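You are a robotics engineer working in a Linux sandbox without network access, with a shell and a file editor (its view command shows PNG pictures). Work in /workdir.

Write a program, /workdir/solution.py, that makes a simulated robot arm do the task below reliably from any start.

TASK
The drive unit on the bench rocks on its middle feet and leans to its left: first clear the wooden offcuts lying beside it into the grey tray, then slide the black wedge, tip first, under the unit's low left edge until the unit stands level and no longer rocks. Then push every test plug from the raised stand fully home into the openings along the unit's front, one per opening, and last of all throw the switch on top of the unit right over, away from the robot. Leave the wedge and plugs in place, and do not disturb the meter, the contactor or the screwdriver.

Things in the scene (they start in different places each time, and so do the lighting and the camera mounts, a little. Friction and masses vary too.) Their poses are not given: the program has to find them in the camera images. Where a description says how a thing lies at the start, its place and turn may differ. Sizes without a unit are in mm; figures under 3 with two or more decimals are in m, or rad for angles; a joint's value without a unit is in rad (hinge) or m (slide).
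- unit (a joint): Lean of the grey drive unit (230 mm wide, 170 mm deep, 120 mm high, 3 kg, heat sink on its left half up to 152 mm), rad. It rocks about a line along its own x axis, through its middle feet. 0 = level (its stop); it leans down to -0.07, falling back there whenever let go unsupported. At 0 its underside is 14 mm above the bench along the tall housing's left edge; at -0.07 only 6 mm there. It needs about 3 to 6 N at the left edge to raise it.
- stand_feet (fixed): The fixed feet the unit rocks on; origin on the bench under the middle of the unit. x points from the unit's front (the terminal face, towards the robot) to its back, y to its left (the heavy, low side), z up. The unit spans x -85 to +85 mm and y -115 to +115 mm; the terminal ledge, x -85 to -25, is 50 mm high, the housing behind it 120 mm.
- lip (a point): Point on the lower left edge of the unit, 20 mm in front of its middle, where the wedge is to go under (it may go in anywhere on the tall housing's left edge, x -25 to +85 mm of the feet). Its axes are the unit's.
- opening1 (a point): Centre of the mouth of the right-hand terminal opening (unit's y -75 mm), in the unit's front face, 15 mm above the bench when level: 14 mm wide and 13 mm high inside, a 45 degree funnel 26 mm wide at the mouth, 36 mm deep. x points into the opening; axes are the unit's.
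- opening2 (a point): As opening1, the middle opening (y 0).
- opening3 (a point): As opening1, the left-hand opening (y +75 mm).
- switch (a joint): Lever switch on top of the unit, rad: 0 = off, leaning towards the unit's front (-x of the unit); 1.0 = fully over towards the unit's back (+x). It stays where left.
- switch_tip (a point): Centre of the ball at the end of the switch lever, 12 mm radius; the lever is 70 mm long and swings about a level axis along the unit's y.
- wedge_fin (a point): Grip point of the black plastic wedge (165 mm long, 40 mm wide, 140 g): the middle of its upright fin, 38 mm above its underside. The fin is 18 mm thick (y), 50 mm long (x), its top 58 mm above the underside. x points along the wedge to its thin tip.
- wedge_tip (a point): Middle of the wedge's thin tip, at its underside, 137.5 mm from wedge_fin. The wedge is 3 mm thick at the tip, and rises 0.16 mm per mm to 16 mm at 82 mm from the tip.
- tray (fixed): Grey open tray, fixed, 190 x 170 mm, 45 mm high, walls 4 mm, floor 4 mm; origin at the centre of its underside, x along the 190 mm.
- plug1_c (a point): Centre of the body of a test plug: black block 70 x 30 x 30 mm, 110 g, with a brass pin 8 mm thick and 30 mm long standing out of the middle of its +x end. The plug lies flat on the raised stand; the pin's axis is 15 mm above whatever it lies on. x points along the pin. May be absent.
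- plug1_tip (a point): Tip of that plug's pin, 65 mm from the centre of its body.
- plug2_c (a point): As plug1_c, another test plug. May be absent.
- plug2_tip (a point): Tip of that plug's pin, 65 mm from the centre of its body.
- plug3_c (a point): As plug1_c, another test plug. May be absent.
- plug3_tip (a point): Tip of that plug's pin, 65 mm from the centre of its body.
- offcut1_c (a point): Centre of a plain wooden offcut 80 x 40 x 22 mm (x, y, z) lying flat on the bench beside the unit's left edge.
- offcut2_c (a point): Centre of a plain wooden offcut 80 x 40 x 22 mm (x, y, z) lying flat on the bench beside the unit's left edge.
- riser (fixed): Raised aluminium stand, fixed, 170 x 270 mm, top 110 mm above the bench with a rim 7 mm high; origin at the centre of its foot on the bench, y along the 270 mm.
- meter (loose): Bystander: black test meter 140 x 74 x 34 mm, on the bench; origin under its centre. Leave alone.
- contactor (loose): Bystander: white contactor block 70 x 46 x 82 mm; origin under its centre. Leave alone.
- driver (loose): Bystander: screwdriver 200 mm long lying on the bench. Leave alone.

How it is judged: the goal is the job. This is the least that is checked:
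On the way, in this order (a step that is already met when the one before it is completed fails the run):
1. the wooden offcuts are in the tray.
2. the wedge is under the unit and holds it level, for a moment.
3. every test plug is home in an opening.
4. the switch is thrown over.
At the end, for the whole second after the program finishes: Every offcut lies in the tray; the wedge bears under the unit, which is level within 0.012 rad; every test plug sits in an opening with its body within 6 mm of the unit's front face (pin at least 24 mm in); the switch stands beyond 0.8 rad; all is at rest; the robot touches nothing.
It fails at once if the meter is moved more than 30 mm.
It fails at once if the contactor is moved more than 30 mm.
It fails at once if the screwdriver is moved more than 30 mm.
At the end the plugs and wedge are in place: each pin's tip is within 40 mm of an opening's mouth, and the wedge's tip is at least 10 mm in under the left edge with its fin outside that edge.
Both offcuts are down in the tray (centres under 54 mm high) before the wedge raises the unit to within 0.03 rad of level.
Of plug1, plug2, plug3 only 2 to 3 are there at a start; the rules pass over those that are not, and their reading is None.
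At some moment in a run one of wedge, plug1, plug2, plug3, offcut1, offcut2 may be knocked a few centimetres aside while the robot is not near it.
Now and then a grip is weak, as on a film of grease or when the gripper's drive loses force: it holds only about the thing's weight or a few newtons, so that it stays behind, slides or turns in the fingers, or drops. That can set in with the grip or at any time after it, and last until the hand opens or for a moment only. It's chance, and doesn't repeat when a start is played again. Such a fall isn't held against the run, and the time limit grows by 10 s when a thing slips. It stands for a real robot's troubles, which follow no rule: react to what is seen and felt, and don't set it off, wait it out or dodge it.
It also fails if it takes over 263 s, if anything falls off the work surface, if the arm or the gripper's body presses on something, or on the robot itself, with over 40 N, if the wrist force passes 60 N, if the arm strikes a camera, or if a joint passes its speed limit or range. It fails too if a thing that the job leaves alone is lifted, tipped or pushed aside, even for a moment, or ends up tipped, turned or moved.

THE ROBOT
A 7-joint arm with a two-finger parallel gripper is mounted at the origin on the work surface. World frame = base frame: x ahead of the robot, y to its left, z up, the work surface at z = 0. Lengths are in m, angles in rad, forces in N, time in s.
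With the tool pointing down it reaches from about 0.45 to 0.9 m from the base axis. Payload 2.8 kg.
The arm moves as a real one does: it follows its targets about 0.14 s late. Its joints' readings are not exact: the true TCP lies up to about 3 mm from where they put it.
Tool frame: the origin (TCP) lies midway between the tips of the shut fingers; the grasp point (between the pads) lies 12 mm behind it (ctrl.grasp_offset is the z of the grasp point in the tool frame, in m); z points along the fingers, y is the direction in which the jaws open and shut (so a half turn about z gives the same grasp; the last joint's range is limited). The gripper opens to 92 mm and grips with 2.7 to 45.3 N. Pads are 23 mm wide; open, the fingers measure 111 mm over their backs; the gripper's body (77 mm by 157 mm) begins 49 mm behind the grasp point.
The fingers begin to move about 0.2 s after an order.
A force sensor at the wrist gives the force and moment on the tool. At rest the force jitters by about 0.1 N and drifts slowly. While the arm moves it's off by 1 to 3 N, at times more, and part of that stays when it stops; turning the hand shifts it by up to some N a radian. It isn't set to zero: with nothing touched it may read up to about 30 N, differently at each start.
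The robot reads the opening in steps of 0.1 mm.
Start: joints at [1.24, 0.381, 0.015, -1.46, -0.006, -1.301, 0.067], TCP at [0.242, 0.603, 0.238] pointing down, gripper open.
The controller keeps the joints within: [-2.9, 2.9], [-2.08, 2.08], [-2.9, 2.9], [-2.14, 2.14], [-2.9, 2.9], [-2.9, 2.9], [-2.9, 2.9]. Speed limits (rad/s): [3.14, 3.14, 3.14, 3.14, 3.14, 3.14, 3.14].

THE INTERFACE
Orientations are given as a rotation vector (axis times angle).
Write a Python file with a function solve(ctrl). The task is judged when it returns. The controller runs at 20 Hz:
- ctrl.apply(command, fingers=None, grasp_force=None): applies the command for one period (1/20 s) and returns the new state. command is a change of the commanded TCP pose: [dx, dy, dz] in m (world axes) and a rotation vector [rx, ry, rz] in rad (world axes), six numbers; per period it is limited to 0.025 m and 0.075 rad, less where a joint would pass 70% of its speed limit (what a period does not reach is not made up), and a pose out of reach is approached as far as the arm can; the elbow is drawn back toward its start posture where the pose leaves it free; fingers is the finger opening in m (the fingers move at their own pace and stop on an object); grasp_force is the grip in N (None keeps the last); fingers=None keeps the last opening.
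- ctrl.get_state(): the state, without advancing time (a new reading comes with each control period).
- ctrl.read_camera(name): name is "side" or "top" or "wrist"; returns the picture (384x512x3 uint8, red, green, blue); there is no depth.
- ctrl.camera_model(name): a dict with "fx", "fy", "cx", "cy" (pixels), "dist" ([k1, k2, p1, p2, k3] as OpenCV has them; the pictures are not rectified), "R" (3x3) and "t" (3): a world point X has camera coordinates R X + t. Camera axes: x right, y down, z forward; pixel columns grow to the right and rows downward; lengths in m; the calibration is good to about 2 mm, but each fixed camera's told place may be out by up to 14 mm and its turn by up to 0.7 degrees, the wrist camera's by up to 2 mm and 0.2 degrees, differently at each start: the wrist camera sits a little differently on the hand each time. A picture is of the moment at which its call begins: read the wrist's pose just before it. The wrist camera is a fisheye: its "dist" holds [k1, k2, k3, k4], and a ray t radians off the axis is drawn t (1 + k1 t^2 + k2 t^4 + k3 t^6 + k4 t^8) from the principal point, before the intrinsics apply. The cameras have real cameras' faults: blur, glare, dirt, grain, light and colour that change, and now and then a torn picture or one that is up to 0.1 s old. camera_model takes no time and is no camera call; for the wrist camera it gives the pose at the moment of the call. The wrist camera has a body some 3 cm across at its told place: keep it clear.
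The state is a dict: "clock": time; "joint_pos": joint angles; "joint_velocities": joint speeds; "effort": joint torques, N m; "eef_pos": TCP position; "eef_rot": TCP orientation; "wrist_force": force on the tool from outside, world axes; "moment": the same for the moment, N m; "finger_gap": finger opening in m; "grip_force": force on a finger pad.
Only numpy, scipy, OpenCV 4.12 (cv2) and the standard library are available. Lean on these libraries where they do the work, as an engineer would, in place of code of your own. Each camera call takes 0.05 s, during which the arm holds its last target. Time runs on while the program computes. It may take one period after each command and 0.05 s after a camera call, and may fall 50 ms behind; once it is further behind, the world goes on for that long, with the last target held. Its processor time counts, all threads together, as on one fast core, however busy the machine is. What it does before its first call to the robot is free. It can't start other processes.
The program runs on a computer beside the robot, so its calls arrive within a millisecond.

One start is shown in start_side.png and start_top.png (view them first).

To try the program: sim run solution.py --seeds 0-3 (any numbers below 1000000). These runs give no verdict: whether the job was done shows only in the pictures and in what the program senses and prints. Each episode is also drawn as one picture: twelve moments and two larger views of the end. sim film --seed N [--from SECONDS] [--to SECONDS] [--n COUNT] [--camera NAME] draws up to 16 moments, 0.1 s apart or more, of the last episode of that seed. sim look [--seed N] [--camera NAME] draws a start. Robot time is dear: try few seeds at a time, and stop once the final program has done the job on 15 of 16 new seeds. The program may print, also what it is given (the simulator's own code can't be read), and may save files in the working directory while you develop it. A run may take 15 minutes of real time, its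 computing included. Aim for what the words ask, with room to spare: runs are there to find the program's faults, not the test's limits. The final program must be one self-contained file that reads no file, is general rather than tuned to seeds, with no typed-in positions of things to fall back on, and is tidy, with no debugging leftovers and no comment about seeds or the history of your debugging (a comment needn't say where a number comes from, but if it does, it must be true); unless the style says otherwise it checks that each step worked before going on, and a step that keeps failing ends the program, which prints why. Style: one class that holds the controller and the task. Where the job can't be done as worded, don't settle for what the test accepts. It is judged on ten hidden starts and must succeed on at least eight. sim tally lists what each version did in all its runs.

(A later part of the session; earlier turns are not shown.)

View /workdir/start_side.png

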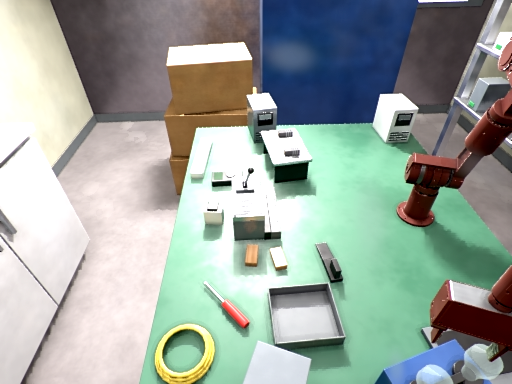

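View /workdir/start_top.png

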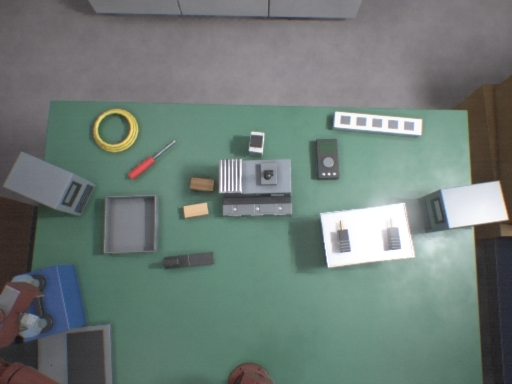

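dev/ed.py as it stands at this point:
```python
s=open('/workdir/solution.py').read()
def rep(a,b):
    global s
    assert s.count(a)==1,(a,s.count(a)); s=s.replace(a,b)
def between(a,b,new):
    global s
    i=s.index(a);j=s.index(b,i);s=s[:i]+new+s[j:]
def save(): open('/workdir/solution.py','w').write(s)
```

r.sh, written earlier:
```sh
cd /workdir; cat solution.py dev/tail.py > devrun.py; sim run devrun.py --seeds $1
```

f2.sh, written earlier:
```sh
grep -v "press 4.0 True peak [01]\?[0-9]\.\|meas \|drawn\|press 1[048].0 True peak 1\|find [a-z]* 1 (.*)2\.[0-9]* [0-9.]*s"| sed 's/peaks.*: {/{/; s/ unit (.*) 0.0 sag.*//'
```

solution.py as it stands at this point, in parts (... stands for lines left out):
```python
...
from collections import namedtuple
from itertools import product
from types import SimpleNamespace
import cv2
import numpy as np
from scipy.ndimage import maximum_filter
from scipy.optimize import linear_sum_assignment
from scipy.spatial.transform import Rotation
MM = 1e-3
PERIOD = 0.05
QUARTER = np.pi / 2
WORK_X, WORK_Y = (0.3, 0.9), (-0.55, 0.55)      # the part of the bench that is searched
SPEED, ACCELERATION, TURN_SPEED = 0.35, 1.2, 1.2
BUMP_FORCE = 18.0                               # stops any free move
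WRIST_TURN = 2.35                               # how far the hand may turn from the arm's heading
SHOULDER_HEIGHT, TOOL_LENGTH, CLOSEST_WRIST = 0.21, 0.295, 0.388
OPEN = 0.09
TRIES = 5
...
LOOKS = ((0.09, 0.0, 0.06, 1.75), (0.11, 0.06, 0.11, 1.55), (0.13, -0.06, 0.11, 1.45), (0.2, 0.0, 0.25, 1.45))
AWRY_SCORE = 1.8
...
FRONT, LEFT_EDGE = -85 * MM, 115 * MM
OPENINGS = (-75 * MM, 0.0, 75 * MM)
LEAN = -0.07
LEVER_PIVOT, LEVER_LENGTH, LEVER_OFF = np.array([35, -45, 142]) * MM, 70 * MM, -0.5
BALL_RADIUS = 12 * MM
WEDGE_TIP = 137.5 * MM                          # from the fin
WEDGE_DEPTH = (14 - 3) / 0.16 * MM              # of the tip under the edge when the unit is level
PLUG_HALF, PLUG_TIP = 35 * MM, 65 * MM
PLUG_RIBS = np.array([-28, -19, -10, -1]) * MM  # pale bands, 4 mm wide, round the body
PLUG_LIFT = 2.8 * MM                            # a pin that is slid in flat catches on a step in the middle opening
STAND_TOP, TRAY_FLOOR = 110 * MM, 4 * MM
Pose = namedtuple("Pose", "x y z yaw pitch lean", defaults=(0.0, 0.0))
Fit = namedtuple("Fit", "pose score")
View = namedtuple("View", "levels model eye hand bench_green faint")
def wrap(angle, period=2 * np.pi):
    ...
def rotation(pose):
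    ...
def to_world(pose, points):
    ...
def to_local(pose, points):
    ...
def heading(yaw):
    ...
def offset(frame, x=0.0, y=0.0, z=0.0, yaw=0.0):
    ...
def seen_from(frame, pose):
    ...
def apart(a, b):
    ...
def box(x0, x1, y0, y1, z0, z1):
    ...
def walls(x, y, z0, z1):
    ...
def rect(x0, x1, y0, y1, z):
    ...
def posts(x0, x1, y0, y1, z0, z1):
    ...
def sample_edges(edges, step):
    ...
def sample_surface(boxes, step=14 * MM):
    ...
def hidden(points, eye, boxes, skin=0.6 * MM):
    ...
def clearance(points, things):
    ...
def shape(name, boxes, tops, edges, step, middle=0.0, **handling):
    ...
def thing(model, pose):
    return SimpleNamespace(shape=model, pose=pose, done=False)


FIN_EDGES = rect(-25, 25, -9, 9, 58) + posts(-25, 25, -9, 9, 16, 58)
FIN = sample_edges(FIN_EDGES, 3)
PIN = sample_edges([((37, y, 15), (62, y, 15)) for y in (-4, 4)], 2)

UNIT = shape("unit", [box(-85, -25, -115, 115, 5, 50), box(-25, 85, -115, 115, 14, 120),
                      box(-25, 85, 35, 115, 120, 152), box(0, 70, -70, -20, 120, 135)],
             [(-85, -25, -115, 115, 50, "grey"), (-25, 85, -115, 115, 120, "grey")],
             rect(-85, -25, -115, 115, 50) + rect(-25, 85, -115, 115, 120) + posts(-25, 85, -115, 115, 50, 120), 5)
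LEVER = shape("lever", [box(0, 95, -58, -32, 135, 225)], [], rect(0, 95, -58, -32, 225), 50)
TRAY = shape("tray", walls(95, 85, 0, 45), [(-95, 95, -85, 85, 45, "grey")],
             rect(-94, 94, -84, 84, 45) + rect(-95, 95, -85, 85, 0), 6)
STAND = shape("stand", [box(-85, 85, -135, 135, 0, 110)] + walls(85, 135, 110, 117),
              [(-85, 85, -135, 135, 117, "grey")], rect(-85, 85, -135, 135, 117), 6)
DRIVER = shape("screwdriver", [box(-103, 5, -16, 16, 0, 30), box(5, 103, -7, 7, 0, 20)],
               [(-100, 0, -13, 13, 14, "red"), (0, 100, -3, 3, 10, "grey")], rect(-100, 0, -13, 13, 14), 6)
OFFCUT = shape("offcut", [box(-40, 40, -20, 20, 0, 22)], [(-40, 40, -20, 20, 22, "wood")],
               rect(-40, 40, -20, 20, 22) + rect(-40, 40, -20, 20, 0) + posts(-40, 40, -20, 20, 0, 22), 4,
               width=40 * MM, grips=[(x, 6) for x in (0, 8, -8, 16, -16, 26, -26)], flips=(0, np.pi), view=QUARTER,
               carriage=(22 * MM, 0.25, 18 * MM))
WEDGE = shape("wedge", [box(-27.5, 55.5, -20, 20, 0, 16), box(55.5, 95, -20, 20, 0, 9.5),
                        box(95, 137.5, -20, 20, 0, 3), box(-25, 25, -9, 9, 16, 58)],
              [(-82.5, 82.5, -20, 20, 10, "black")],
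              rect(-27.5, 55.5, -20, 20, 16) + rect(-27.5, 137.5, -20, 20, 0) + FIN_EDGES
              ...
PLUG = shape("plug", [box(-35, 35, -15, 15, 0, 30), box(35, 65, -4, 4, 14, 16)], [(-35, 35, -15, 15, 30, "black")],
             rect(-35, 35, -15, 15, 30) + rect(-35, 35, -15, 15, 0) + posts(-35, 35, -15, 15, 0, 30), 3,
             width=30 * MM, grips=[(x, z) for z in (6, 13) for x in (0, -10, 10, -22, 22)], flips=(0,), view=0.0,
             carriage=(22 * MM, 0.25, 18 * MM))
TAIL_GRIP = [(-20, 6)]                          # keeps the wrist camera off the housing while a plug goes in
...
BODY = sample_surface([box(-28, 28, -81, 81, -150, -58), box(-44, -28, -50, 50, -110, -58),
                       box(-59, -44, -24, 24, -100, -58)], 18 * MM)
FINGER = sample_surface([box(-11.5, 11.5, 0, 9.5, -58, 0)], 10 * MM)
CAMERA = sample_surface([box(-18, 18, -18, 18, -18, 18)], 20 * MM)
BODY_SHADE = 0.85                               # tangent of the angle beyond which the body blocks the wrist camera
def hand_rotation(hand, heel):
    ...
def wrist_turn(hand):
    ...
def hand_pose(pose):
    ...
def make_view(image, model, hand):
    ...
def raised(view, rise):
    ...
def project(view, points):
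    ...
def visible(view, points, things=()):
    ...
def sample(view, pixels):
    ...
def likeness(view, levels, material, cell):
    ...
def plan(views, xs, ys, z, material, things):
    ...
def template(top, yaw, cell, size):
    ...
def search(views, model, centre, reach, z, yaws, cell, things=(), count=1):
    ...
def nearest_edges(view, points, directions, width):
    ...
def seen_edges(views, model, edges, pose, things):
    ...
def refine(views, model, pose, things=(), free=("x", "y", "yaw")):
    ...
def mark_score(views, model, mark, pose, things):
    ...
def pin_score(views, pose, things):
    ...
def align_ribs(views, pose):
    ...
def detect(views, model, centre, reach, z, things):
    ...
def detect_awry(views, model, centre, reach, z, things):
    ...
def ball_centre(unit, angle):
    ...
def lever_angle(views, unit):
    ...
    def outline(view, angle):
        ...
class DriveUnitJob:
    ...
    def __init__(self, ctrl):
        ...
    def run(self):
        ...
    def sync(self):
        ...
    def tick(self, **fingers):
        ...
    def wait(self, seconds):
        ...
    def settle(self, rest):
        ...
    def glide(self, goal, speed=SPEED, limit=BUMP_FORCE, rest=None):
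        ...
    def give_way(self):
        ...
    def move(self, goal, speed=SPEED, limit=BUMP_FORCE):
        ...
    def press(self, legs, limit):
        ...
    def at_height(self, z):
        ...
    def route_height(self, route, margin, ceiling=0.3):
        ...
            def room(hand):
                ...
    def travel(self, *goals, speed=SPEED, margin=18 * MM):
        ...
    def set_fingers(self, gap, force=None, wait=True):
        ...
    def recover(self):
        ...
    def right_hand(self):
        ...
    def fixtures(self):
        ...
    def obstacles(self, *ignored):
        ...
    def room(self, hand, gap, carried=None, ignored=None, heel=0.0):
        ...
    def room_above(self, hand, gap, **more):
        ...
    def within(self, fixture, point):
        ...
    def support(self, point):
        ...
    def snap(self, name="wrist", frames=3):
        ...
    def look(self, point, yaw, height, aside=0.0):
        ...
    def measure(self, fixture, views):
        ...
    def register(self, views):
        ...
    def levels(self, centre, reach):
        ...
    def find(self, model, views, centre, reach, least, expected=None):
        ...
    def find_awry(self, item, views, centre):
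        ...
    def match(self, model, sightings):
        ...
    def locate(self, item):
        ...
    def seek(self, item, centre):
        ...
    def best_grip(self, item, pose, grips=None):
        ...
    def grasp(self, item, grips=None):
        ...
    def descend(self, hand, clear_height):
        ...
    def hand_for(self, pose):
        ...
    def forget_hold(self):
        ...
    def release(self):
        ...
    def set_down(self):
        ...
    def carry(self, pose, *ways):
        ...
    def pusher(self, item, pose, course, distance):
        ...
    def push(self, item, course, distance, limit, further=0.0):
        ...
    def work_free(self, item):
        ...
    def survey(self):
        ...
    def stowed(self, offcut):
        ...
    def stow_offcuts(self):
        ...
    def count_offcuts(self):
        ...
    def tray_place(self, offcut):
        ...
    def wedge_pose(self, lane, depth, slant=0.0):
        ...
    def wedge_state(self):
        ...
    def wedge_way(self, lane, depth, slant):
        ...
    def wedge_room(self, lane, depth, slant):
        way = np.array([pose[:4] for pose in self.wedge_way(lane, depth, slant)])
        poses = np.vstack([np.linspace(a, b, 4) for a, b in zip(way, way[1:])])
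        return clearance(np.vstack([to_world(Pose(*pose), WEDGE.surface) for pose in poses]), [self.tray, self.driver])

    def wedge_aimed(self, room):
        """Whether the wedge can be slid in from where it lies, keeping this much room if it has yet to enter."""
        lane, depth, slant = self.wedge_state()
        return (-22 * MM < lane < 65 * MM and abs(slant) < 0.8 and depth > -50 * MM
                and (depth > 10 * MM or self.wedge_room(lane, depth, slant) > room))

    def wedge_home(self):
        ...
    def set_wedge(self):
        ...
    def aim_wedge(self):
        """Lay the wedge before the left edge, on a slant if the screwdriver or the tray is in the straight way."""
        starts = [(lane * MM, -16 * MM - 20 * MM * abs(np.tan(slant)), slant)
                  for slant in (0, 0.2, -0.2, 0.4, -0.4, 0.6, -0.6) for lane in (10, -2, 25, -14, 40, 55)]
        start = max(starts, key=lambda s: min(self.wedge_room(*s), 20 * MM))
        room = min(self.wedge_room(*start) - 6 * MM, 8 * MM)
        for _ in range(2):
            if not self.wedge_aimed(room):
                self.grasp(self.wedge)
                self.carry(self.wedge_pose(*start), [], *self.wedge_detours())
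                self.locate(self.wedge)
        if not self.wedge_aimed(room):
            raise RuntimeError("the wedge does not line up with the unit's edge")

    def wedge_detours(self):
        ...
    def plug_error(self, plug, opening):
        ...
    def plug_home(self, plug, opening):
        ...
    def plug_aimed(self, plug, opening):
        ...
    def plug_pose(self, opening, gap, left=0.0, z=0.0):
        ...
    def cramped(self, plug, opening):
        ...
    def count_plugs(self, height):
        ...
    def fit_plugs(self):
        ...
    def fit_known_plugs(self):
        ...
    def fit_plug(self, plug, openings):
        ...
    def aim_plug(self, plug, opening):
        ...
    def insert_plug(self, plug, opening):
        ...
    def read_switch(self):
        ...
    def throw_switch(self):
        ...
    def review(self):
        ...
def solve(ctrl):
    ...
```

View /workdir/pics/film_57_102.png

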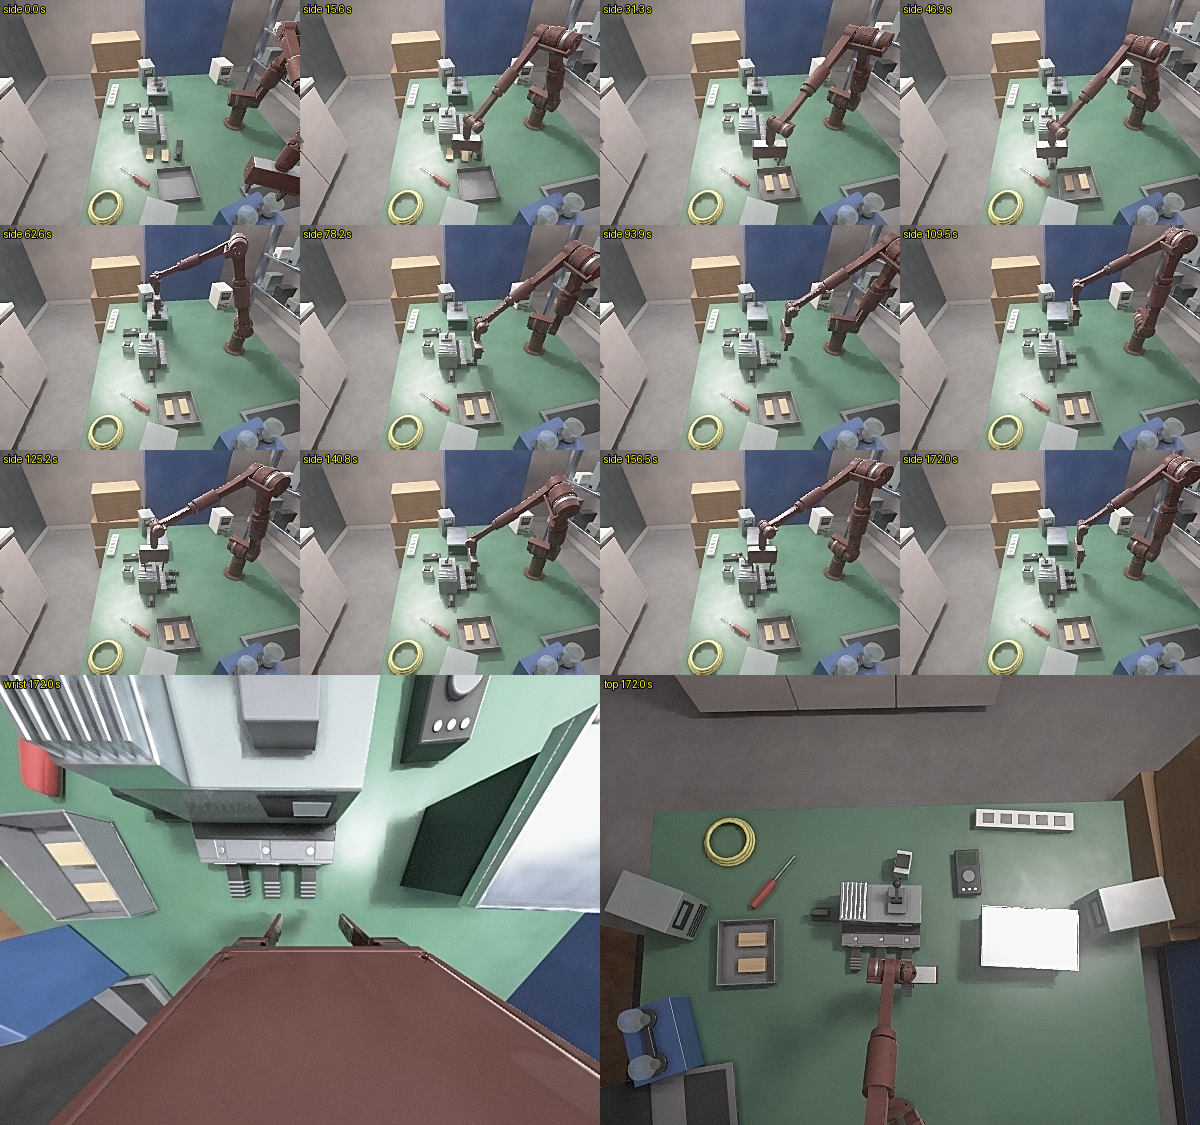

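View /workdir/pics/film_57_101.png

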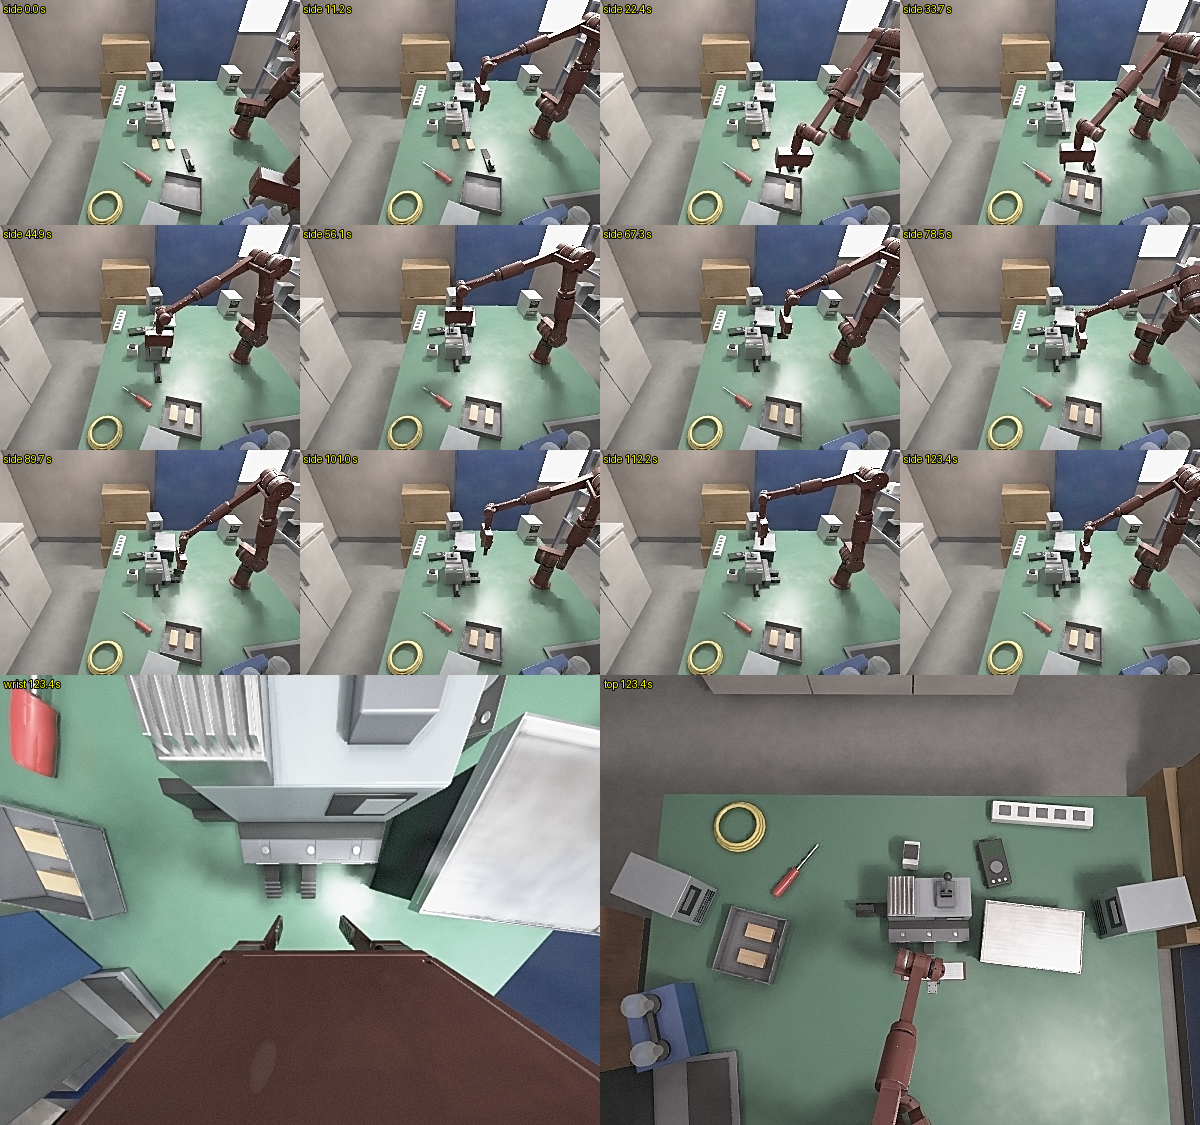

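```bash
cd /workdir && cat > dev/wonly.py <<'E'

def _fp(s):
    s.say('extra looks')
    for aside in (0.0,0.06,-0.06):
        v=s.look(offset(s.wedge.pose,0.04,z=0.03),s.unit.pose.yaw+QUARTER,0.09,aside)
        f=s.find(WEDGE,[v],s.wedge.pose,0.06,1.2)
        if f: s.wedge.pose=f[0].pose; s.say(np.round(s.wedge_state(),4), 'unit refit',np.round(refine([v],UNIT,s.unit.pose._replace(lean=0.0),free=('x','y','z','yaw','lean')).pose,4), np.round(s.unit.pose,4))
    s.grasp(s.wedge,WEDGE.grips)
    lane=s.wedge_state()[0]
    s.say('start',s.state['eef_pos'])
    s.press([(s.hand_for(offset(s.wedge_pose(lane,WEDGE_DEPTH+10*MM),z=-0.4*MM)),0.01)],25.0)
    s.say('end',s.state['eef_pos'])
    s.release(); s.locate(s.wedge)
    raise SystemError
Dev.fit_plugs=_fp
E
cat solution.py dev/tail.py dev/wonly.py > devrun.py; sim run devrun.py --seeds 101 | grep -v "^ *File\|\^\^"; cat dev/log.py
```

```text
seed 101: ran (68.68 s, 5.58 s of it while the program computed)
  peaks (forces smoothed over 0.04 s; joint_speed as a share of its limit): {'wrist_N': 25.56, 'joint_speed': 0.37}
  printed:
      9.3 meas unit (573.7 -79.0 0 0.025)
      9.3 meas tray (476.9 433.8 0 -0.230)
      9.3 find wedge 3 (399.0 284.0 0 4.824)2.42 0.6s
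      9.3 find offcut 3 (593.8 123.8 0 1.787)2.42 (496.5 123.4 0 1.734)2.40 0.3s
     13.1 find offcut 1 (496.7 123.0 0 1.752)2.61 0.1s
     20.0 press 4.0 True peak 8.0
     21.8 find offcut 1 (436.2 431.0 4 1.344)2.59 0.1s
     24.3 find offcut 1 (593.5 123.7 0 1.793)2.64 0.1s
     31.3 press 4.0 True peak 7.4
     33.1 find offcut 1 (510.4 413.2 4 1.345)2.60 0.1s
     34.3 find offcut 1 (436.2 430.1 4 1.339)2.57 (510.7 412.6 4 1.355)2.47 0.2s
     36.1 find wedge 1 (400.4 283.9 0 4.833)2.49 0.3s
     36.1  wedge [-0.1401 -0.1169  0.0929]
     43.1 press 4.0 True peak 7.5
     45.1 find wedge 1 (576.9 189.2 0 4.743)2.44 0.3s
     45.1  wedge [ 0.0107 -0.0163  0.0029]
     52.1 press 18.0 True peak 18.8
     54.3 find wedge 1 (581.2 110.0 0 4.748)1.75 0.2s
     54.3  wedge [0.0129 0.063  0.008 ]
     54.3 extra looks
     55.3 find wedge 1 (580.9 106.9 0 4.757)1.78 0.2s
     55.3 [0.0132 0.0661 0.0172] unit refit [ 0.5741 -0.0789 -0.0029  0.0272  0.      0.0122] [ 0.574  -0.0797  0.      0.0273  0.      0.    ]
     56.5 find wedge 1 (582.0 107.4 0 4.757)1.74 0.2s
     56.5 [0.0143 0.0656 0.0171] unit refit [ 0.5732 -0.0786  0.0059  0.0218  0.     -0.009 ] [ 0.574  -0.0797  0.      0.0273  0.      0.    ]
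     57.8 find wedge 1 (579.9 107.4 0 4.747)1.72 (636.8 16.3 0 3.156)1.23 0.2s
     57.8 [0.0115 0.0656 0.0071] unit refit [ 0.5739 -0.0801 -0.0008  0.0279  0.     -0.0043] [ 0.574  -0.0797  0.      0.0273  0.      0.    ]
     61.7 start [0.58169563 0.11137184 0.02618663]
     64.9 press 25.0 True peak 25.6
     64.9 end [0.58072202 0.11014131 0.02610001]
     67.1 find wedge 1 (579.6 106.6 0 4.759)1.89 0.2s
     67.1  wedge [0.012  0.0664 0.0197]
    Traceback (most recent call last):
    SystemError
    
    key 44811
seed 101 drawn, picture: /workdir/pics/film_58_101.png
1 run
from show import *
np.set_printoptions(precision=1,suppress=True,linewidth=170)
R,L,F=load(sys.argv[1])
for a in sys.argv[2:]:
    a,b,st=a.split(':');print()
    for l in L[(L[:,0]>float(a))&(L[:,0]<float(b))][::int(st)]:print('%.2f'%l[0],l[1:4]*1e3,l[5:8]*1e3,l[8:11],'%.1f'%(l[11]*1e3),np.array2string(l[12:],precision=2))
```

```bash
cd /workdir && sim run solution.py --seeds 104-107
```

```text
seed 104: ran (140.62 s, 8.53 s of it while the program computed)
  peaks (forces smoothed over 0.04 s; joint_speed as a share of its limit): {'wrist_N': 18.53, 'joint_speed': 0.46}
  printed:
    Job done after 139 s.
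seed 105: ran (129.52 s, 8.52 s of it while the program computed)
  peaks (forces smoothed over 0.04 s; joint_speed as a share of its limit): {'wrist_N': 18.3, 'joint_speed': 0.56}
  printed:
    16 s, stow_offcuts: the offcut slipped out of the fingers
    Job done after 128 s.
seed 106: ran (136.12 s, 8.43 s of it while the program computed)
  peaks (forces smoothed over 0.04 s; joint_speed as a share of its limit): {'wrist_N': 18.7, 'joint_speed': 0.47}
  printed:
    Job done after 135 s.
seed 107: ran (94.92 s, 7.67 s of it while the program computed)
  peaks (forces smoothed over 0.04 s; joint_speed as a share of its limit): {'wrist_N': 19.34, 'joint_speed': 0.37}
  printed:
    53 s, set_wedge: the wedge is 0 mm in and not home and tight
    60 s, set_wedge: the wedge is 1 mm in and not home and tight
    67 s, set_wedge: the wedge is -2 mm in and not home and tight
    86 s, set_wedge: the wedge is -1 mm in and not home and tight
    93 s, set_wedge: the wedge is -1 mm in and not home and tight
    Stopped: set_wedge failed 5 times.
seed 104 drawn, picture: /workdir/pics/film_62_104.png
seed 105 drawn, picture: /workdir/pics/film_62_105.png
seed 106 drawn, picture: /workdir/pics/film_62_106.png
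seed 107 drawn, picture: /workdir/pics/film_62_107.png
4 run
```

View /workdir/pics/film_62_107.png

```bash
cd /workdir && sim film --seed 107 --from 44 --to 54 --n 12 --camera wrist
```

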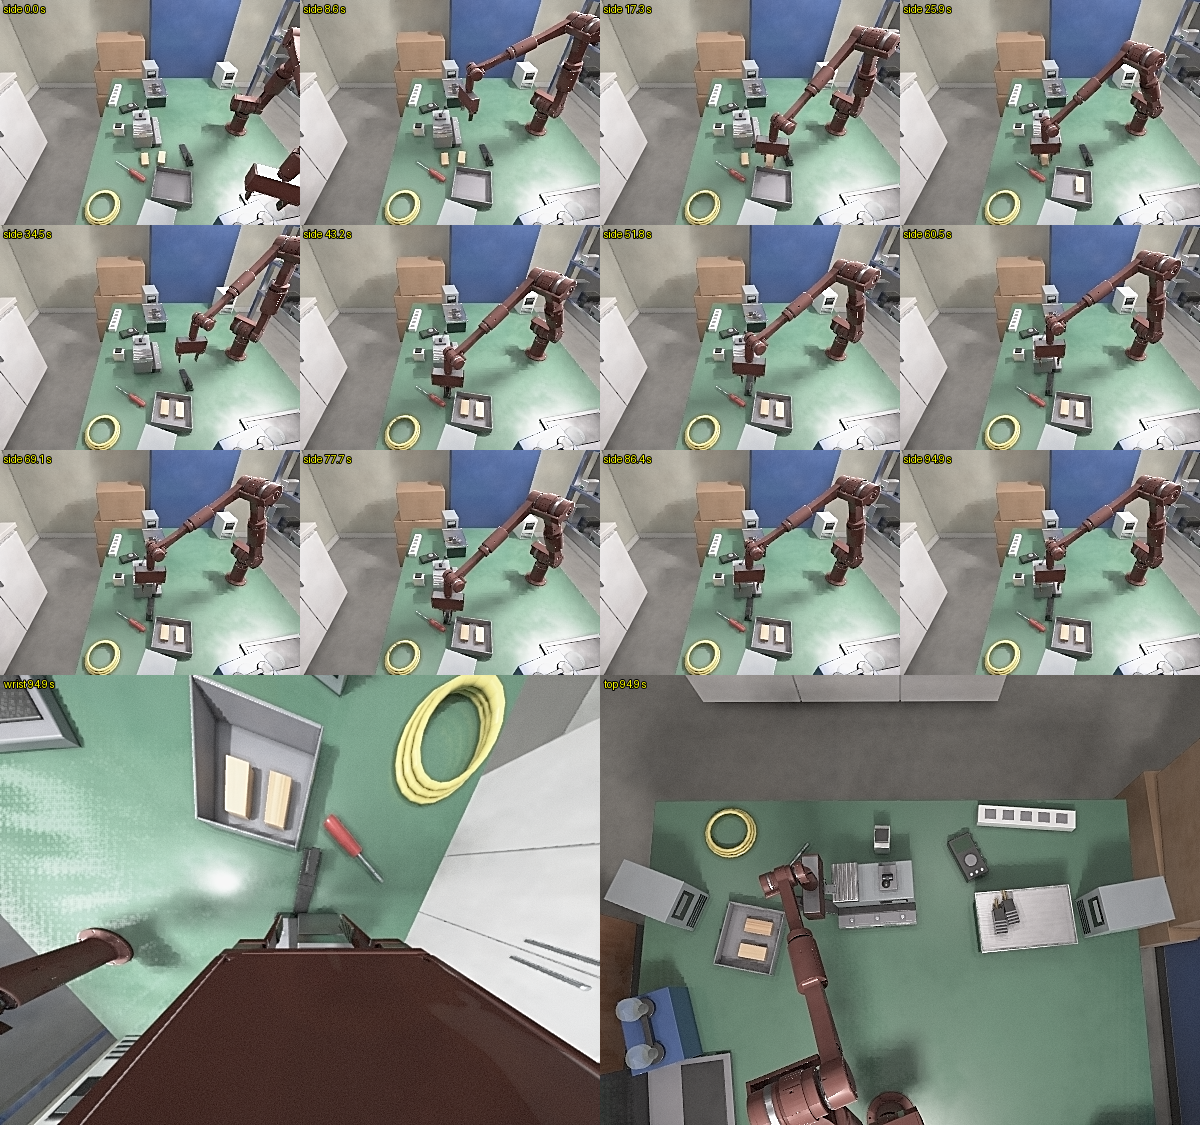

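```text
picture: /workdir/pics/part_1_107.png
```

View /workdir/pics/part_1_107.png

```bash
cd /workdir && cat > dev/w2.py <<'E'

def _run(s):
    s.survey(); s.stow_offcuts()
    try: s.set_wedge()
    except RuntimeError as e: s.say(e)
Dev.run=_run
E
cat solution.py dev/tail.py dev/w2.py > devrun.py; sim run devrun.py --seeds 107 | grep -v "^ *File\|\^\^"
```

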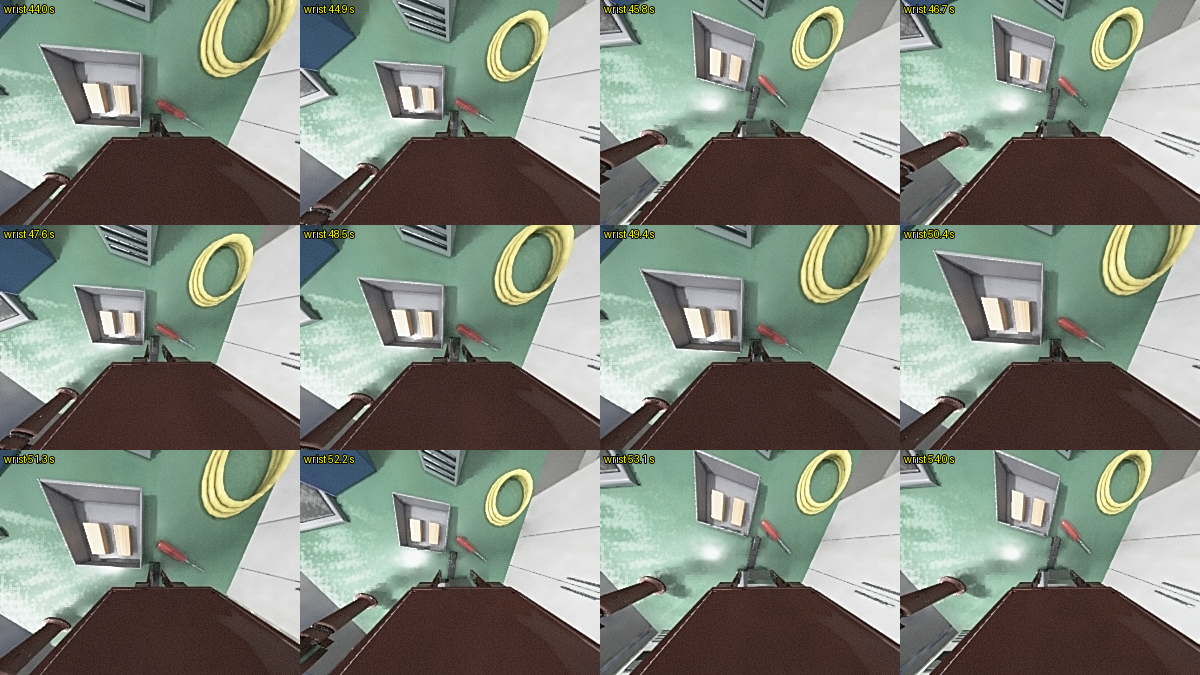

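```text
seed 107: ran (54.67 s, 5.42 s of it while the program computed)
  peaks (forces smoothed over 0.04 s; joint_speed as a share of its limit): {'wrist_N': 18.38, 'joint_speed': 0.37}
  printed:
      9.1 meas unit (625.3 41.8 0 0.066)
      9.1 meas tray (504.7 414.5 0 -0.178)
      9.1 find wedge 3 (387.0 264.4 0 4.823)2.10 0.7s
      9.1 find offcut 3 (637.5 246.6 0 1.585)2.46 (540.0 237.4 0 1.423)2.39 0.3s
     13.0 find offcut 1 (539.8 237.3 0 1.415)2.58 0.1s
     19.5 press 4.0 True peak 8.5
     21.3 find offcut 1 (464.2 410.4 4 1.400)2.53 0.1s
     23.3 find offcut 1 (637.3 246.7 0 1.600)2.57 0.1s
     29.8 press 4.0 True peak 7.2
     31.6 find offcut 1 (539.1 395.7 4 1.398)2.46 0.1s
     32.8 find offcut 1 (464.5 409.5 4 1.387)2.48 (539.0 395.4 4 1.413)2.27 0.2s
     34.6 find wedge 1 (387.4 265.7 0 4.836)2.52 0.2s
     34.6  wedge [-0.2156  0.0121  0.0565]
     44.2 press 4.0 True peak 8.2
     46.2 find wedge 1 (623.8 311.9 0 4.588)2.31 0.3s
     46.2  wedge [-0.0137 -0.0209 -0.1907]
     51.0 press 18.0 True peak 18.7
     53.0 find wedge 1 (618.0 292.0 0 4.591)2.18 0.2s
     53.0  wedge [-0.0168 -0.0009 -0.1886]
     53.0 the wedge is -1 mm in and not home and tight
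    key 96496
seed 107 drawn, picture: /workdir/pics/film_63_107.png
1 run
```

```bash
cd /workdir/dev && python3 - <<'E'
from ed import *
rep('''LEVER = shape(''','''LEDGE = shape("ledge", [box(-85, -25, -115, 115, -20, 50)], [], rect(-85, -25, -115, 115, 50), 50)
LEVER = shape(''')
rep('''        way = np.array([pose[:4] for pose in self.wedge_way(lane, depth, slant)])
''','''        """Clearance of the wedge on its way in.  The terminal ledge lies too low for it to pass under."""
        way = np.array([pose[:4] for pose in self.wedge_way(lane, depth, slant)])
''')
rep('''        return clearance(np.vstack([to_world(Pose(*pose), WEDGE.surface) for pose in poses]), [self.tray, self.driver])
''','''        swept = np.vstack([to_world(Pose(*pose), WEDGE.surface) for pose in poses])
        return clearance(swept, [self.tray, self.driver, thing(LEDGE, self.unit.pose)])
''')
rep("return (-22 * MM < lane < 65 * MM","return (-10 * MM < lane < 70 * MM")
rep('''for slant in (0, 0.2, -0.2, 0.4, -0.4, 0.6, -0.6) for lane in (10, -2, 25, -14, 40, 55)]
        start = max(starts, key=lambda s: min(self.wedge_room(*s), 20 * MM))''','''for slant in sorted(np.linspace(-0.6, 0.6, 13), key=abs) for lane in (12, 20, 6, 30, 0, 40, 50, 60)]
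        start = max(starts, key=lambda s: min(self.wedge_room(*s), 15 * MM))''')
save()
E
cat > lanes.py <<'E'
import sys,glob,pickle,time; sys.path.insert(0,'/workdir')
from solution import *
seen=set()
for f in sorted(glob.glob('/workdir/data/r*.pkl')):
    try: R,L,F=pickle.load(open(f,'rb'))
    except Exception: continue
    F=[x for x in F if x[1]=='wedge']
    if not F: continue
    fx=dict(F[0][6]); 
    if 'screwdriver' not in fx: continue
    j=DriveUnitJob.__new__(DriveUnitJob)
    j.unit=thing(UNIT,Pose(*fx['unit']));j.tray=thing(TRAY,Pose(*fx['tray']));j.driver=thing(DRIVER,Pose(*fx['screwdriver']))
    k=(round(fx['unit'][0],2),round(fx['tray'][1],2))
    if k in seen: continue
    seen.add(k);t=time.process_time()
    starts=[(lane*MM,-16*MM-20*MM*abs(np.tan(slant)),slant) for slant in sorted(np.linspace(-0.6,0.6,13),key=abs) for lane in (12,20,6,30,0,40,50,60)]
    s=max(starts,key=lambda s:min(j.wedge_room(*s),15*MM))
    print(f[-10:],np.round(s,3),'room %.1f'%(j.wedge_room(*s)*1e3),'%.2fs'%(time.process_time()-t),np.round(seen_from(j.unit.pose,j.tray.pose)[:4],3),np.round(seen_from(j.unit.pose,j.driver.pose)[:4],3))
E
python3 lanes.py
```

```text
r11703.pkl [ 0.012 -0.03   0.6  ] room 10.1 0.08s [-0.256  0.395  0.     0.034] [ 0.029  0.291  0.    -0.196]
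r14130.pkl [ 0.012 -0.016  0.   ] room 17.0 0.13s [-0.162  0.365  0.     0.2  ] [ 0.05   0.348  0.    -0.965]
r17337.pkl [ 0.012 -0.016  0.   ] room 17.0 0.10s [-0.253  0.342  0.    -0.051] [ 0.04   0.361  0.    -0.658]
r19751.pkl [ 0.012 -0.016  0.   ] room 17.0 0.11s [-0.142  0.445  0.     0.023] [ 0.171  0.412  0.    -0.806]
r21832.pkl [ 0.012 -0.016  0.   ] room 17.0 0.08s [-0.21   0.43   0.    -0.121] [ 0.072  0.435  0.    -0.504]
r44811.pkl [ 0.012 -0.016  0.   ] room 17.0 0.08s [-0.083  0.516  0.    -0.257] [ 0.139  0.393  0.    -0.699]
r50684.pkl [ 0.012 -0.016  0.   ] room 17.0 0.12s [-0.171  0.412  0.     0.242] [ 0.053  0.362  0.    -0.475]
r54626.pkl [ 0.012 -0.016  0.   ] room 17.0 0.08s [-0.19   0.477  0.     0.272] [ 0.125  0.426  0.    -0.386]
/r6157.pkl [ 0.02  -0.016  0.   ] room 16.9 0.13s [-0.114  0.369  0.     0.031] [ 0.113  0.318  0.    -0.422]
r67339.pkl [ 0.012 -0.016  0.   ] room 17.0 0.08s [-0.231  0.479  0.    -0.011] [ 0.071  0.396  0.    -0.46 ]
r78292.pkl [ 0.012 -0.016  0.   ] room 17.0 0.13s [-0.068  0.433  0.     0.092] [ 0.145  0.289  0.    -0.854]
r78296.pkl [ 0.012 -0.016  0.   ] room 17.0 0.07s [-0.143  0.478  0.     0.263] [ 0.14   0.341  0.    -0.495]
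r89303.pkl [ 0.012 -0.016  0.   ] room 17.0 0.08s [-0.207  0.5    0.     0.028] [ 0.044  0.433  0.    -0.624]
/r9464.pkl [ 0.012 -0.016  0.   ] room 17.0 0.12s [-0.15   0.403  0.     0.279] [ 0.091  0.352  0.    -0.584]
r96496.pkl [ 0.05 -0.02  0.2 ] room 10.9 0.13s [-0.096  0.381  0.    -0.245] [ 0.112  0.27   0.    -0.688]
```

```bash
cd /workdir && sh r.sh 107-110 | sh f2.sh | grep -v "find \|plug err"
```

```text
seed 107: ran (132.09 s, 9.19 s of it while the program computed)
  {'wrist_N': 18.7, 'joint_speed': 0.41}
  printed:
     34.5  wedge [-0.2156  0.0124  0.0569]
     46.1  wedge [ 0.0494 -0.021   0.1837]
     55.8  wedge [0.0509 0.0674 0.0074]
     62.3 DRAG plug
    121.4 switch 1.0000000000000002
    126.4  wedge [0.0493 0.0688 0.011 ]
    Job done after 131 s.
    key 96496
seed 108: ran (119.02 s, 8.22 s of it while the program computed)
  {'wrist_N': 18.36, 'joint_speed': 0.49}
  printed:
     35.4  wedge [-0.1699 -0.0083 -0.1758]
     44.7  wedge [ 0.0112 -0.0184 -0.0052]
     54.1  wedge [0.0118 0.0677 0.0109]
    107.9 switch 1.0000000000000002
    113.0  wedge [0.0107 0.0706 0.0198]
    Job done after 117 s.
    key 41634
seed 109: ran (153.24 s, 8.89 s of it while the program computed)
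  {'wrist_N': 18.84, 'joint_speed': 0.61}
  printed:
     34.4  wedge [-0.1691  0.0219  0.0607]
     43.7  wedge [ 0.0137 -0.0188  0.0024]
     53.0  wedge [0.0164 0.0638 0.0161]
    101.4  wedge [0.0164 0.0661 0.0158]
    101 s, fit_plugs: the plug stands 38 mm off the unit
    140.3 switch 1.0000000000000002
    145.3  wedge [0.0168 0.0674 0.0218]
    Job done after 152 s.
    key 77095
seed 110: ran (29.57 s, 4.33 s of it while the program computed)
  {'wrist_N': 41.99, 'joint_speed': 0.65}
  printed:
    22 s, stow_offcuts: the hand met something in its way
    26 s, stow_offcuts: the hand met something in its way
    27 s, stow_offcuts: the hand met something in its way
    28 s, stow_offcuts: the hand met something in its way
    28 s, stow_offcuts: the hand met something in its way
    Stopped: stow_offcuts failed 5 times.
    key 69006
4 run
```

View /workdir/pics/film_66_110.png

```bash
cd /workdir && ls pics | tail -5; python3 dev/log.py 69006 12:30:4; python3 - <<'E'
import pickle,numpy as np
R,L,F=pickle.load(open('data/r69006.pkl','rb'))
for f in F: print(round(f[0],1),f[1],[(np.round(p[:4],3),round(s,2)) for p,s in f[7]])
print([(n,np.round(p[:4],3)) for n,p in F[-1][6]])
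E
```

```text
The path /workdir/pics/film_66_110.png does not exist. Please provide a valid path.
```

```text
look_7.png
look_8.png
look_9.png
part_0_11.png
part_1_107.png

12.03 [496.7  -7.3 200. ] [498.1  -9.4 200.9] [-4.7 -1.8 -0.7] 91.6 [ 0.3   0.16 -0.26 -1.84  0.04 -1.15  0.03]
14.04 [496.7  -7.3 200. ] [497.2  -7.6 200.1] [-4.4 -1.2 -0.8] 91.6 [ 0.29  0.15 -0.24 -1.85  0.04 -1.15  0.04]
14.24 [498.4  -5.5 200. ] [497.3  -7.5 200.1] [-4.3 -1.3 -0.8] 91.6 [ 0.28  0.15 -0.23 -1.85  0.04 -1.15  0.04]
14.44 [508.8   5.2 200. ] [500.5  -2.7 199.8] [-4.7 -1.8 -0.9] 90.0 [ 0.27  0.15 -0.21 -1.85  0.03 -1.15 -0.04]
14.64 [522.3  19.2 200. ] [512.4   9.7 200. ] [-3.6 -0.5 -1.4] 90.0 [ 0.25  0.17 -0.17 -1.82  0.03 -1.15 -0.23]
14.84 [535.8  33.2 200. ] [525.8  23.5 200. ] [-4.3 -0.8 -1.4] 90.0 [ 0.24  0.19 -0.13 -1.8   0.03 -1.15 -0.44]
15.04 [549.4  47.1 200. ] [539.4  37.5 200. ] [-4.1 -1.8 -0.7] 90.0 [ 0.22  0.21 -0.09 -1.77  0.02 -1.16 -0.65]
15.24 [562.9  61.1 200. ] [552.9  51.4 200.1] [-3.  -0.8 -1.2] 90.0 [ 0.21  0.23 -0.05 -1.74  0.01 -1.17 -0.86]
15.44 [576.4  75.  200. ] [566.5  65.4 200.1] [-3.  -1.1  0.1] 90.0 [ 0.19  0.25 -0.01 -1.71  0.   -1.17 -1.07]
15.64 [584.7  83.6 200. ] [579.1  78.3 200. ] [-3.1 -0.5 -0.7] 90.0 [ 0.18  0.28  0.03 -1.69 -0.01 -1.18 -1.26]
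15.84 [585.5  84.4 182. ] [584.8  85.7 197.6] [-2.9 -0.5 -0.7] 90.0 [ 0.18  0.29  0.04 -1.67 -0.01 -1.17 -1.34]
16.04 [585.5  84.4 165. ] [587.2  84.9 173.1] [-3.3 -0.8 -2.1] 90.0 [ 0.18  0.31  0.04 -1.7  -0.01 -1.13 -1.35]
16.24 [585.5  84.4 165. ] [585.9  82.5 165.7] [-2.7 -0.8 -0.7] 90.0 [ 0.19  0.32  0.03 -1.7  -0.01 -1.12 -1.35]
16.44 [585.5  84.4 165. ] [586.   82.8 165.3] [-2.9 -0.5 -0.7] 90.0 [ 0.19  0.32  0.03 -1.7  -0.01 -1.12 -1.35]
16.88 [585.4  93.4 165. ] [585.6  84.5 164.9] [-2.9 -0.9 -0.6] 90.0 [ 0.2   0.32  0.02 -1.7  -0.01 -1.12 -1.35]
17.07 [585.2 132.4 165. ] [585.1 105.1 164.1] [-2.5 -1.3 -1.8] 63.5 [ 0.22  0.33  0.04 -1.7  -0.01 -1.12 -1.39]
17.27 [585.2 138.  156. ] [585.7 139.1 164.1] [-2.7 -0.1 -0.3] 62.1 [ 0.25  0.33  0.06 -1.69 -0.02 -1.12 -1.43]
17.48 [585.2 138.  102.5] [588.5 140.9 140.8] [-3.1  0.   0.2] 62.0 [ 0.25  0.36  0.06 -1.71 -0.02 -1.07 -1.43]
17.68 [585.2 138.   45.2] [586.6 139.8  80.1] [-3.3  0.  -2. ] 62.0 [ 0.26  0.43  0.05 -1.76 -0.03 -0.96 -1.43]
17.88 [585.2 138.   30. ] [585.8 138.7  37.5] [-2.7 -0.3 -1.7] 62.0 [ 0.26  0.48  0.05 -1.78 -0.03 -0.88 -1.43]
18.07 [585.2 138.   30. ] [586.8 136.2  31.1] [-3.  -0.5 -0.9] 62.0 [ 0.26  0.49  0.04 -1.79 -0.03 -0.86 -1.43]
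18.27 [585.2 138.   28.2] [586.3 137.3  30.7] [-3.1 -0.3 -0.5] 62.0 [ 0.27  0.49  0.04 -1.79 -0.02 -0.86 -1.43]
18.48 [585.2 138.   21.2] [585.9 137.7  25.9] [-3.1 -0.5 -0.6] 62.0 [ 0.27  0.5   0.03 -1.79 -0.02 -0.85 -1.43]
18.68 [585.2 138.   14.2] [585.7 137.7  18.8] [-2.8 -0.2 -0.9] 62.0 [ 0.28  0.51  0.03 -1.79 -0.02 -0.84 -1.44]
18.88 [585.2 138.    7.2] [585.7 137.7  11.8] [-3.  -0.5 -0.9] 62.0 [ 0.28  0.52  0.03 -1.79 -0.02 -0.83 -1.44]
19.07 [585.2 138.    6. ] [585.5 137.6   6.6] [-2.9 -0.5 -1. ] 62.0 [ 0.28  0.52  0.02 -1.8  -0.02 -0.82 -1.44]
19.27 [585.2 138.    6. ] [585.5 137.5   6. ] [-2.9 -0.4 -0.9] 62.0 [ 0.28  0.53  0.02 -1.8  -0.01 -0.82 -1.44]
19.48 [585.2 138.    6. ] [585.5 137.6   5.9] [-2.7 -0.2  0.1] 39.8 [ 0.29  0.53  0.02 -1.8  -0.01 -0.82 -1.44]
19.68 [585.2 138.    9. ] [585.5 137.6   5.9] [-2.8 -0.3  0.4] 39.8 [ 0.29  0.53  0.01 -1.8  -0.01 -0.82 -1.44]
19.88 [585.2 138.   28. ] [583.  136.8  13.8] [-3.2  0.1 -1.8] 39.8 [ 0.29  0.52  0.01 -1.79 -0.01 -0.84 -1.44]
20.07 [585.2 138.   58. ] [585.6 137.6  34.2] [-1.8 -0.1 -1.4] 39.8 [ 0.29  0.49  0.01 -1.78 -0.   -0.87 -1.45]
20.27 [585.2 138.  105.6] [584.9 137.4  75.9] [-3.4  0.2 -1.7] 39.8 [ 0.29  0.44  0.   -1.75 -0.   -0.95 -1.45]
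20.48 [584.5 135.1 118. ] [585.9 138.  113. ] [-3.  -0.7  0.1] 39.8 [ 0.3   0.39  0.   -1.73 -0.   -1.02 -1.45]
20.68 [575.1  96.7 118. ] [583.4 127.  118.9] [-2.5  1.  -1.4] 39.8 [ 0.29  0.38 -0.01 -1.73  0.   -1.02 -1.47]
20.88 [563.1  48.1 118. ] [571.9  79.  118.5] [-2.5 -0.5 -1.5] 39.8 [ 0.24  0.35 -0.04 -1.78  0.01 -1.01 -1.53]
21.07 [551.2  -0.4 118. ] [559.   29.4 118.6] [-1.9 -1.1 -0.6] 39.8 [ 0.18  0.33 -0.07 -1.81  0.02 -1.01 -1.59]
21.27 [539.3 -49.  118. ] [546.7 -19.2 118.7] [-3.  -0.5 -1.4] 39.8 [ 0.12  0.31 -0.09 -1.84  0.03 -1.   -1.66]
21.48 [527.3 -97.5 118. ] [534.7 -67.6 118.7] [-2.3 -0.1 -1.5] 39.8 [ 0.05  0.3  -0.12 -1.85  0.04 -0.99 -1.74]
21.68 [ 515.4 -146.1  118. ] [ 522.7 -115.9  118.8] [-2.6 -1.4 -2. ] 39.8 [-0.02  0.3  -0.15 -1.86  0.05 -0.99 -1.81]
21.88 [ 503.5 -194.6  118. ] [ 509.  -163.9  118.9] [-2.8 -0.  -2. ] 39.8 [-0.09  0.3  -0.17 -1.86  0.06 -0.99 -1.89]
22.07 [ 507.1 -174.2  119. ] [ 507.3 -176.8  118.9] [ 0.3 29.8  3. ] 39.8 [-0.14  0.31 -0.17 -1.84  0.1  -1.   -1.94]
22.27 [ 507.1 -174.2  116.2] [ 506.3 -176.9  119.4] [-2.7 -0.7 -0.7] 39.8 [-0.12  0.3  -0.17 -1.85  0.06 -0.99 -1.89]
22.48 [ 507.1 -174.2  110.6] [ 506.9 -176.3  115.9] [-3.  -0.4 -0.8] 39.8 [-0.12  0.3  -0.16 -1.86  0.06 -0.98 -1.88]
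22.68 [ 507.1 -174.2  105. ] [ 507.2 -175.4  109.5] [-2.9 -0.2 -1. ] 39.8 [-0.13  0.31 -0.15 -1.87  0.06 -0.97 -1.88]
22.88 [ 507.1 -174.2   99.4] [ 507.4 -174.8  103.3] [-2.8 -0.4 -1.1] 39.8 [-0.13  0.32 -0.15 -1.87  0.06 -0.96 -1.88]
23.07 [ 507.1 -174.2   93.8] [ 507.5 -174.6   97.5] [-2.8 -0.5 -1.1] 39.8 [-0.14  0.32 -0.14 -1.88  0.06 -0.94 -1.88]
23.27 [ 507.1 -174.2   88.2] [ 507.6 -174.5   91.8] [-3.2 -0.5 -1.4] 39.8 [-0.14  0.33 -0.14 -1.88  0.06 -0.93 -1.88]
23.48 [ 507.1 -174.2   82.6] [ 507.6 -174.5   86.2] [-3.2 -0.2 -1.2] 39.8 [-0.14  0.34 -0.13 -1.89  0.05 -0.92 -1.88]
23.68 [ 507.1 -174.2   77. ] [ 507.6 -174.5   80.6] [-3.  -0.2 -1.1] 39.8 [-0.15  0.34 -0.13 -1.89  0.05 -0.91 -1.88]
23.88 [ 507.1 -174.2   71.4] [ 507.6 -174.5   75. ] [-2.7 -0.4 -0.8] 39.8 [-0.15  0.35 -0.12 -1.9   0.05 -0.9  -1.88]
24.07 [ 507.1 -174.2   65.8] [ 507.6 -174.5   69.4] [-3.  -0.4 -1.5] 39.8 [-0.15  0.36 -0.12 -1.9   0.05 -0.89 -1.88]
24.27 [ 507.1 -174.2   60.2] [ 507.6 -174.5   63.8] [-2.9 -0.9 -0.9] 39.8 [-0.16  0.36 -0.12 -1.9   0.05 -0.87 -1.88]
24.48 [ 507.1 -174.2   54.6] [ 507.6 -174.6   58.3] [-3.  -0.3 -0.9] 39.8 [-0.16  0.37 -0.11 -1.91  0.05 -0.86 -1.88]
24.68 [ 507.8 -174.7   55.7] [ 508.  -174.8   55.1] [-8.8  2.7 14.6] 39.8 [-0.16  0.38 -0.11 -1.91  0.05 -0.86 -1.88]
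24.88 [ 507.8 -174.7   55.7] [ 508.  -174.8   55.2] [-4.8  1.   8.4] 39.8 [-0.16  0.38 -0.11 -1.91  0.05 -0.86 -1.88]
25.07 [ 507.8 -174.7   55.7] [ 507.9 -174.8   55.2] [-5.   1.1  8.8] 45.3 [-0.16  0.38 -0.11 -1.91  0.05 -0.86 -1.88]
25.27 [ 507.8 -174.7   63.7] [ 507.9 -174.8   55.3] [-2.9 -0.3  1.7] 51.9 [-0.17  0.38 -0.11 -1.91  0.05 -0.86 -1.88]
25.48 [ 507.8 -174.7   80. ] [ 506.  -175.    68.7] [-2.8 -0.5 -1. ] 52.0 [-0.17  0.36 -0.11 -1.9   0.05 -0.89 -1.87]
25.68 [ 507.8 -174.7   88.6] [ 507.4 -175.5   79.7] [-3.1 -0.7 -1.4] 52.0 [-0.17  0.34 -0.11 -1.89  0.05 -0.91 -1.87]
25.88 [ 507.8 -192.7   90. ] [ 508.9 -176.9   89.2] [-2.5  0.7 -0.9] 79.7 [-0.17  0.33 -0.11 -1.88  0.04 -0.93 -1.88]
26.07 [ 508.  -227.8   90. ] [ 510.2 -201.6   91.5] [-5.1 20.   8.5] 89.9 [-0.22  0.35 -0.11 -1.85  0.06 -0.94 -1.91]
26.27 [ 510.2 -201.2   91.5] [ 510.8 -200.9   91.3] [-6.2  3.7 -0.7] 90.1 [-0.22  0.35 -0.1  -1.85  0.05 -0.95 -1.92]
26.48 [ 510.2 -201.2   91.5] [ 511.7 -201.1   91.7] [-3.3  2.3 -1.7] 90.0 [-0.21  0.35 -0.1  -1.85  0.05 -0.94 -1.91]
26.68 [ 508.2 -225.5   91.5] [ 511.7 -201.6   91.8] [-2.2 18.6  4.4] 90.0 [-0.22  0.35 -0.1  -1.85  0.05 -0.94 -1.91]
26.88 [ 511.8 -201.3   91.8] [ 511.7 -200.9   91.6] [-7.1 10.3  1.8] 90.1 [-0.23  0.35 -0.09 -1.85  0.05 -0.95 -1.92]
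27.07 [ 511.8 -201.3   91.8] [ 512.3 -201.1   91.7] [-4.4  3.2 -1.4] 90.0 [-0.22  0.35 -0.09 -1.85  0.04 -0.94 -1.91]
27.27 [ 509.3 -219.1   91.8] [ 512.3 -201.5   91.8] [-3.1 12.1  3.4] 90.0 [-0.23  0.35 -0.09 -1.85  0.04 -0.94 -1.9 ]
27.48 [ 512.4 -201.4   91.9] [ 512.4 -201.4   91.8] [-7.6 23.2  8.2] 90.0 [-0.24  0.35 -0.08 -1.85  0.06 -0.95 -1.92]
27.68 [ 512.4 -201.4   91.9] [ 512.6 -201.    91.7] [-5.6  3.7 -1.1] 90.0 [-0.23  0.35 -0.08 -1.85  0.04 -0.94 -1.9 ]
27.88 [ 511.  -210.2   91.9] [ 512.6 -201.3   91.7] [-3.8  7.3 -0.3] 90.0 [-0.23  0.35 -0.08 -1.85  0.04 -0.94 -1.9 ]
28.07 [ 512.7 -201.4   91.9] [ 512.6 -201.9   91.9] [-4.7 34.2 11.5] 90.0 [-0.25  0.35 -0.08 -1.85  0.06 -0.95 -1.91]
28.27 [ 512.7 -201.4   91.9] [ 512.6 -200.9   91.6] [-6.7  4.2 -0.5] 90.1 [-0.24  0.34 -0.08 -1.85  0.04 -0.95 -1.9 ]
12.2 wedge [(array([0.46 , 0.214, 0.   , 4.613]), np.float64(2.3))]
12.2 offcut [(array([0.586, 0.138, 0.   , 1.73 ]), np.float64(2.45)), (array([0.681, 0.143, 0.   , 1.6  ]), np.float64(2.36))]
16.4 offcut [(array([0.585, 0.138, 0.   , 1.749]), np.float64(2.57))]
[('unit', array([ 0.656, -0.057,  0.   , -0.001])), ('stand', array([ 0.47 ,  0.386,  0.   , -1.487])), ('tray', array([ 0.52 , -0.272,  0.   , -0.025])), ('screwdriver', array([ 0.683,  0.314,  0.   , -0.252]))]
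```

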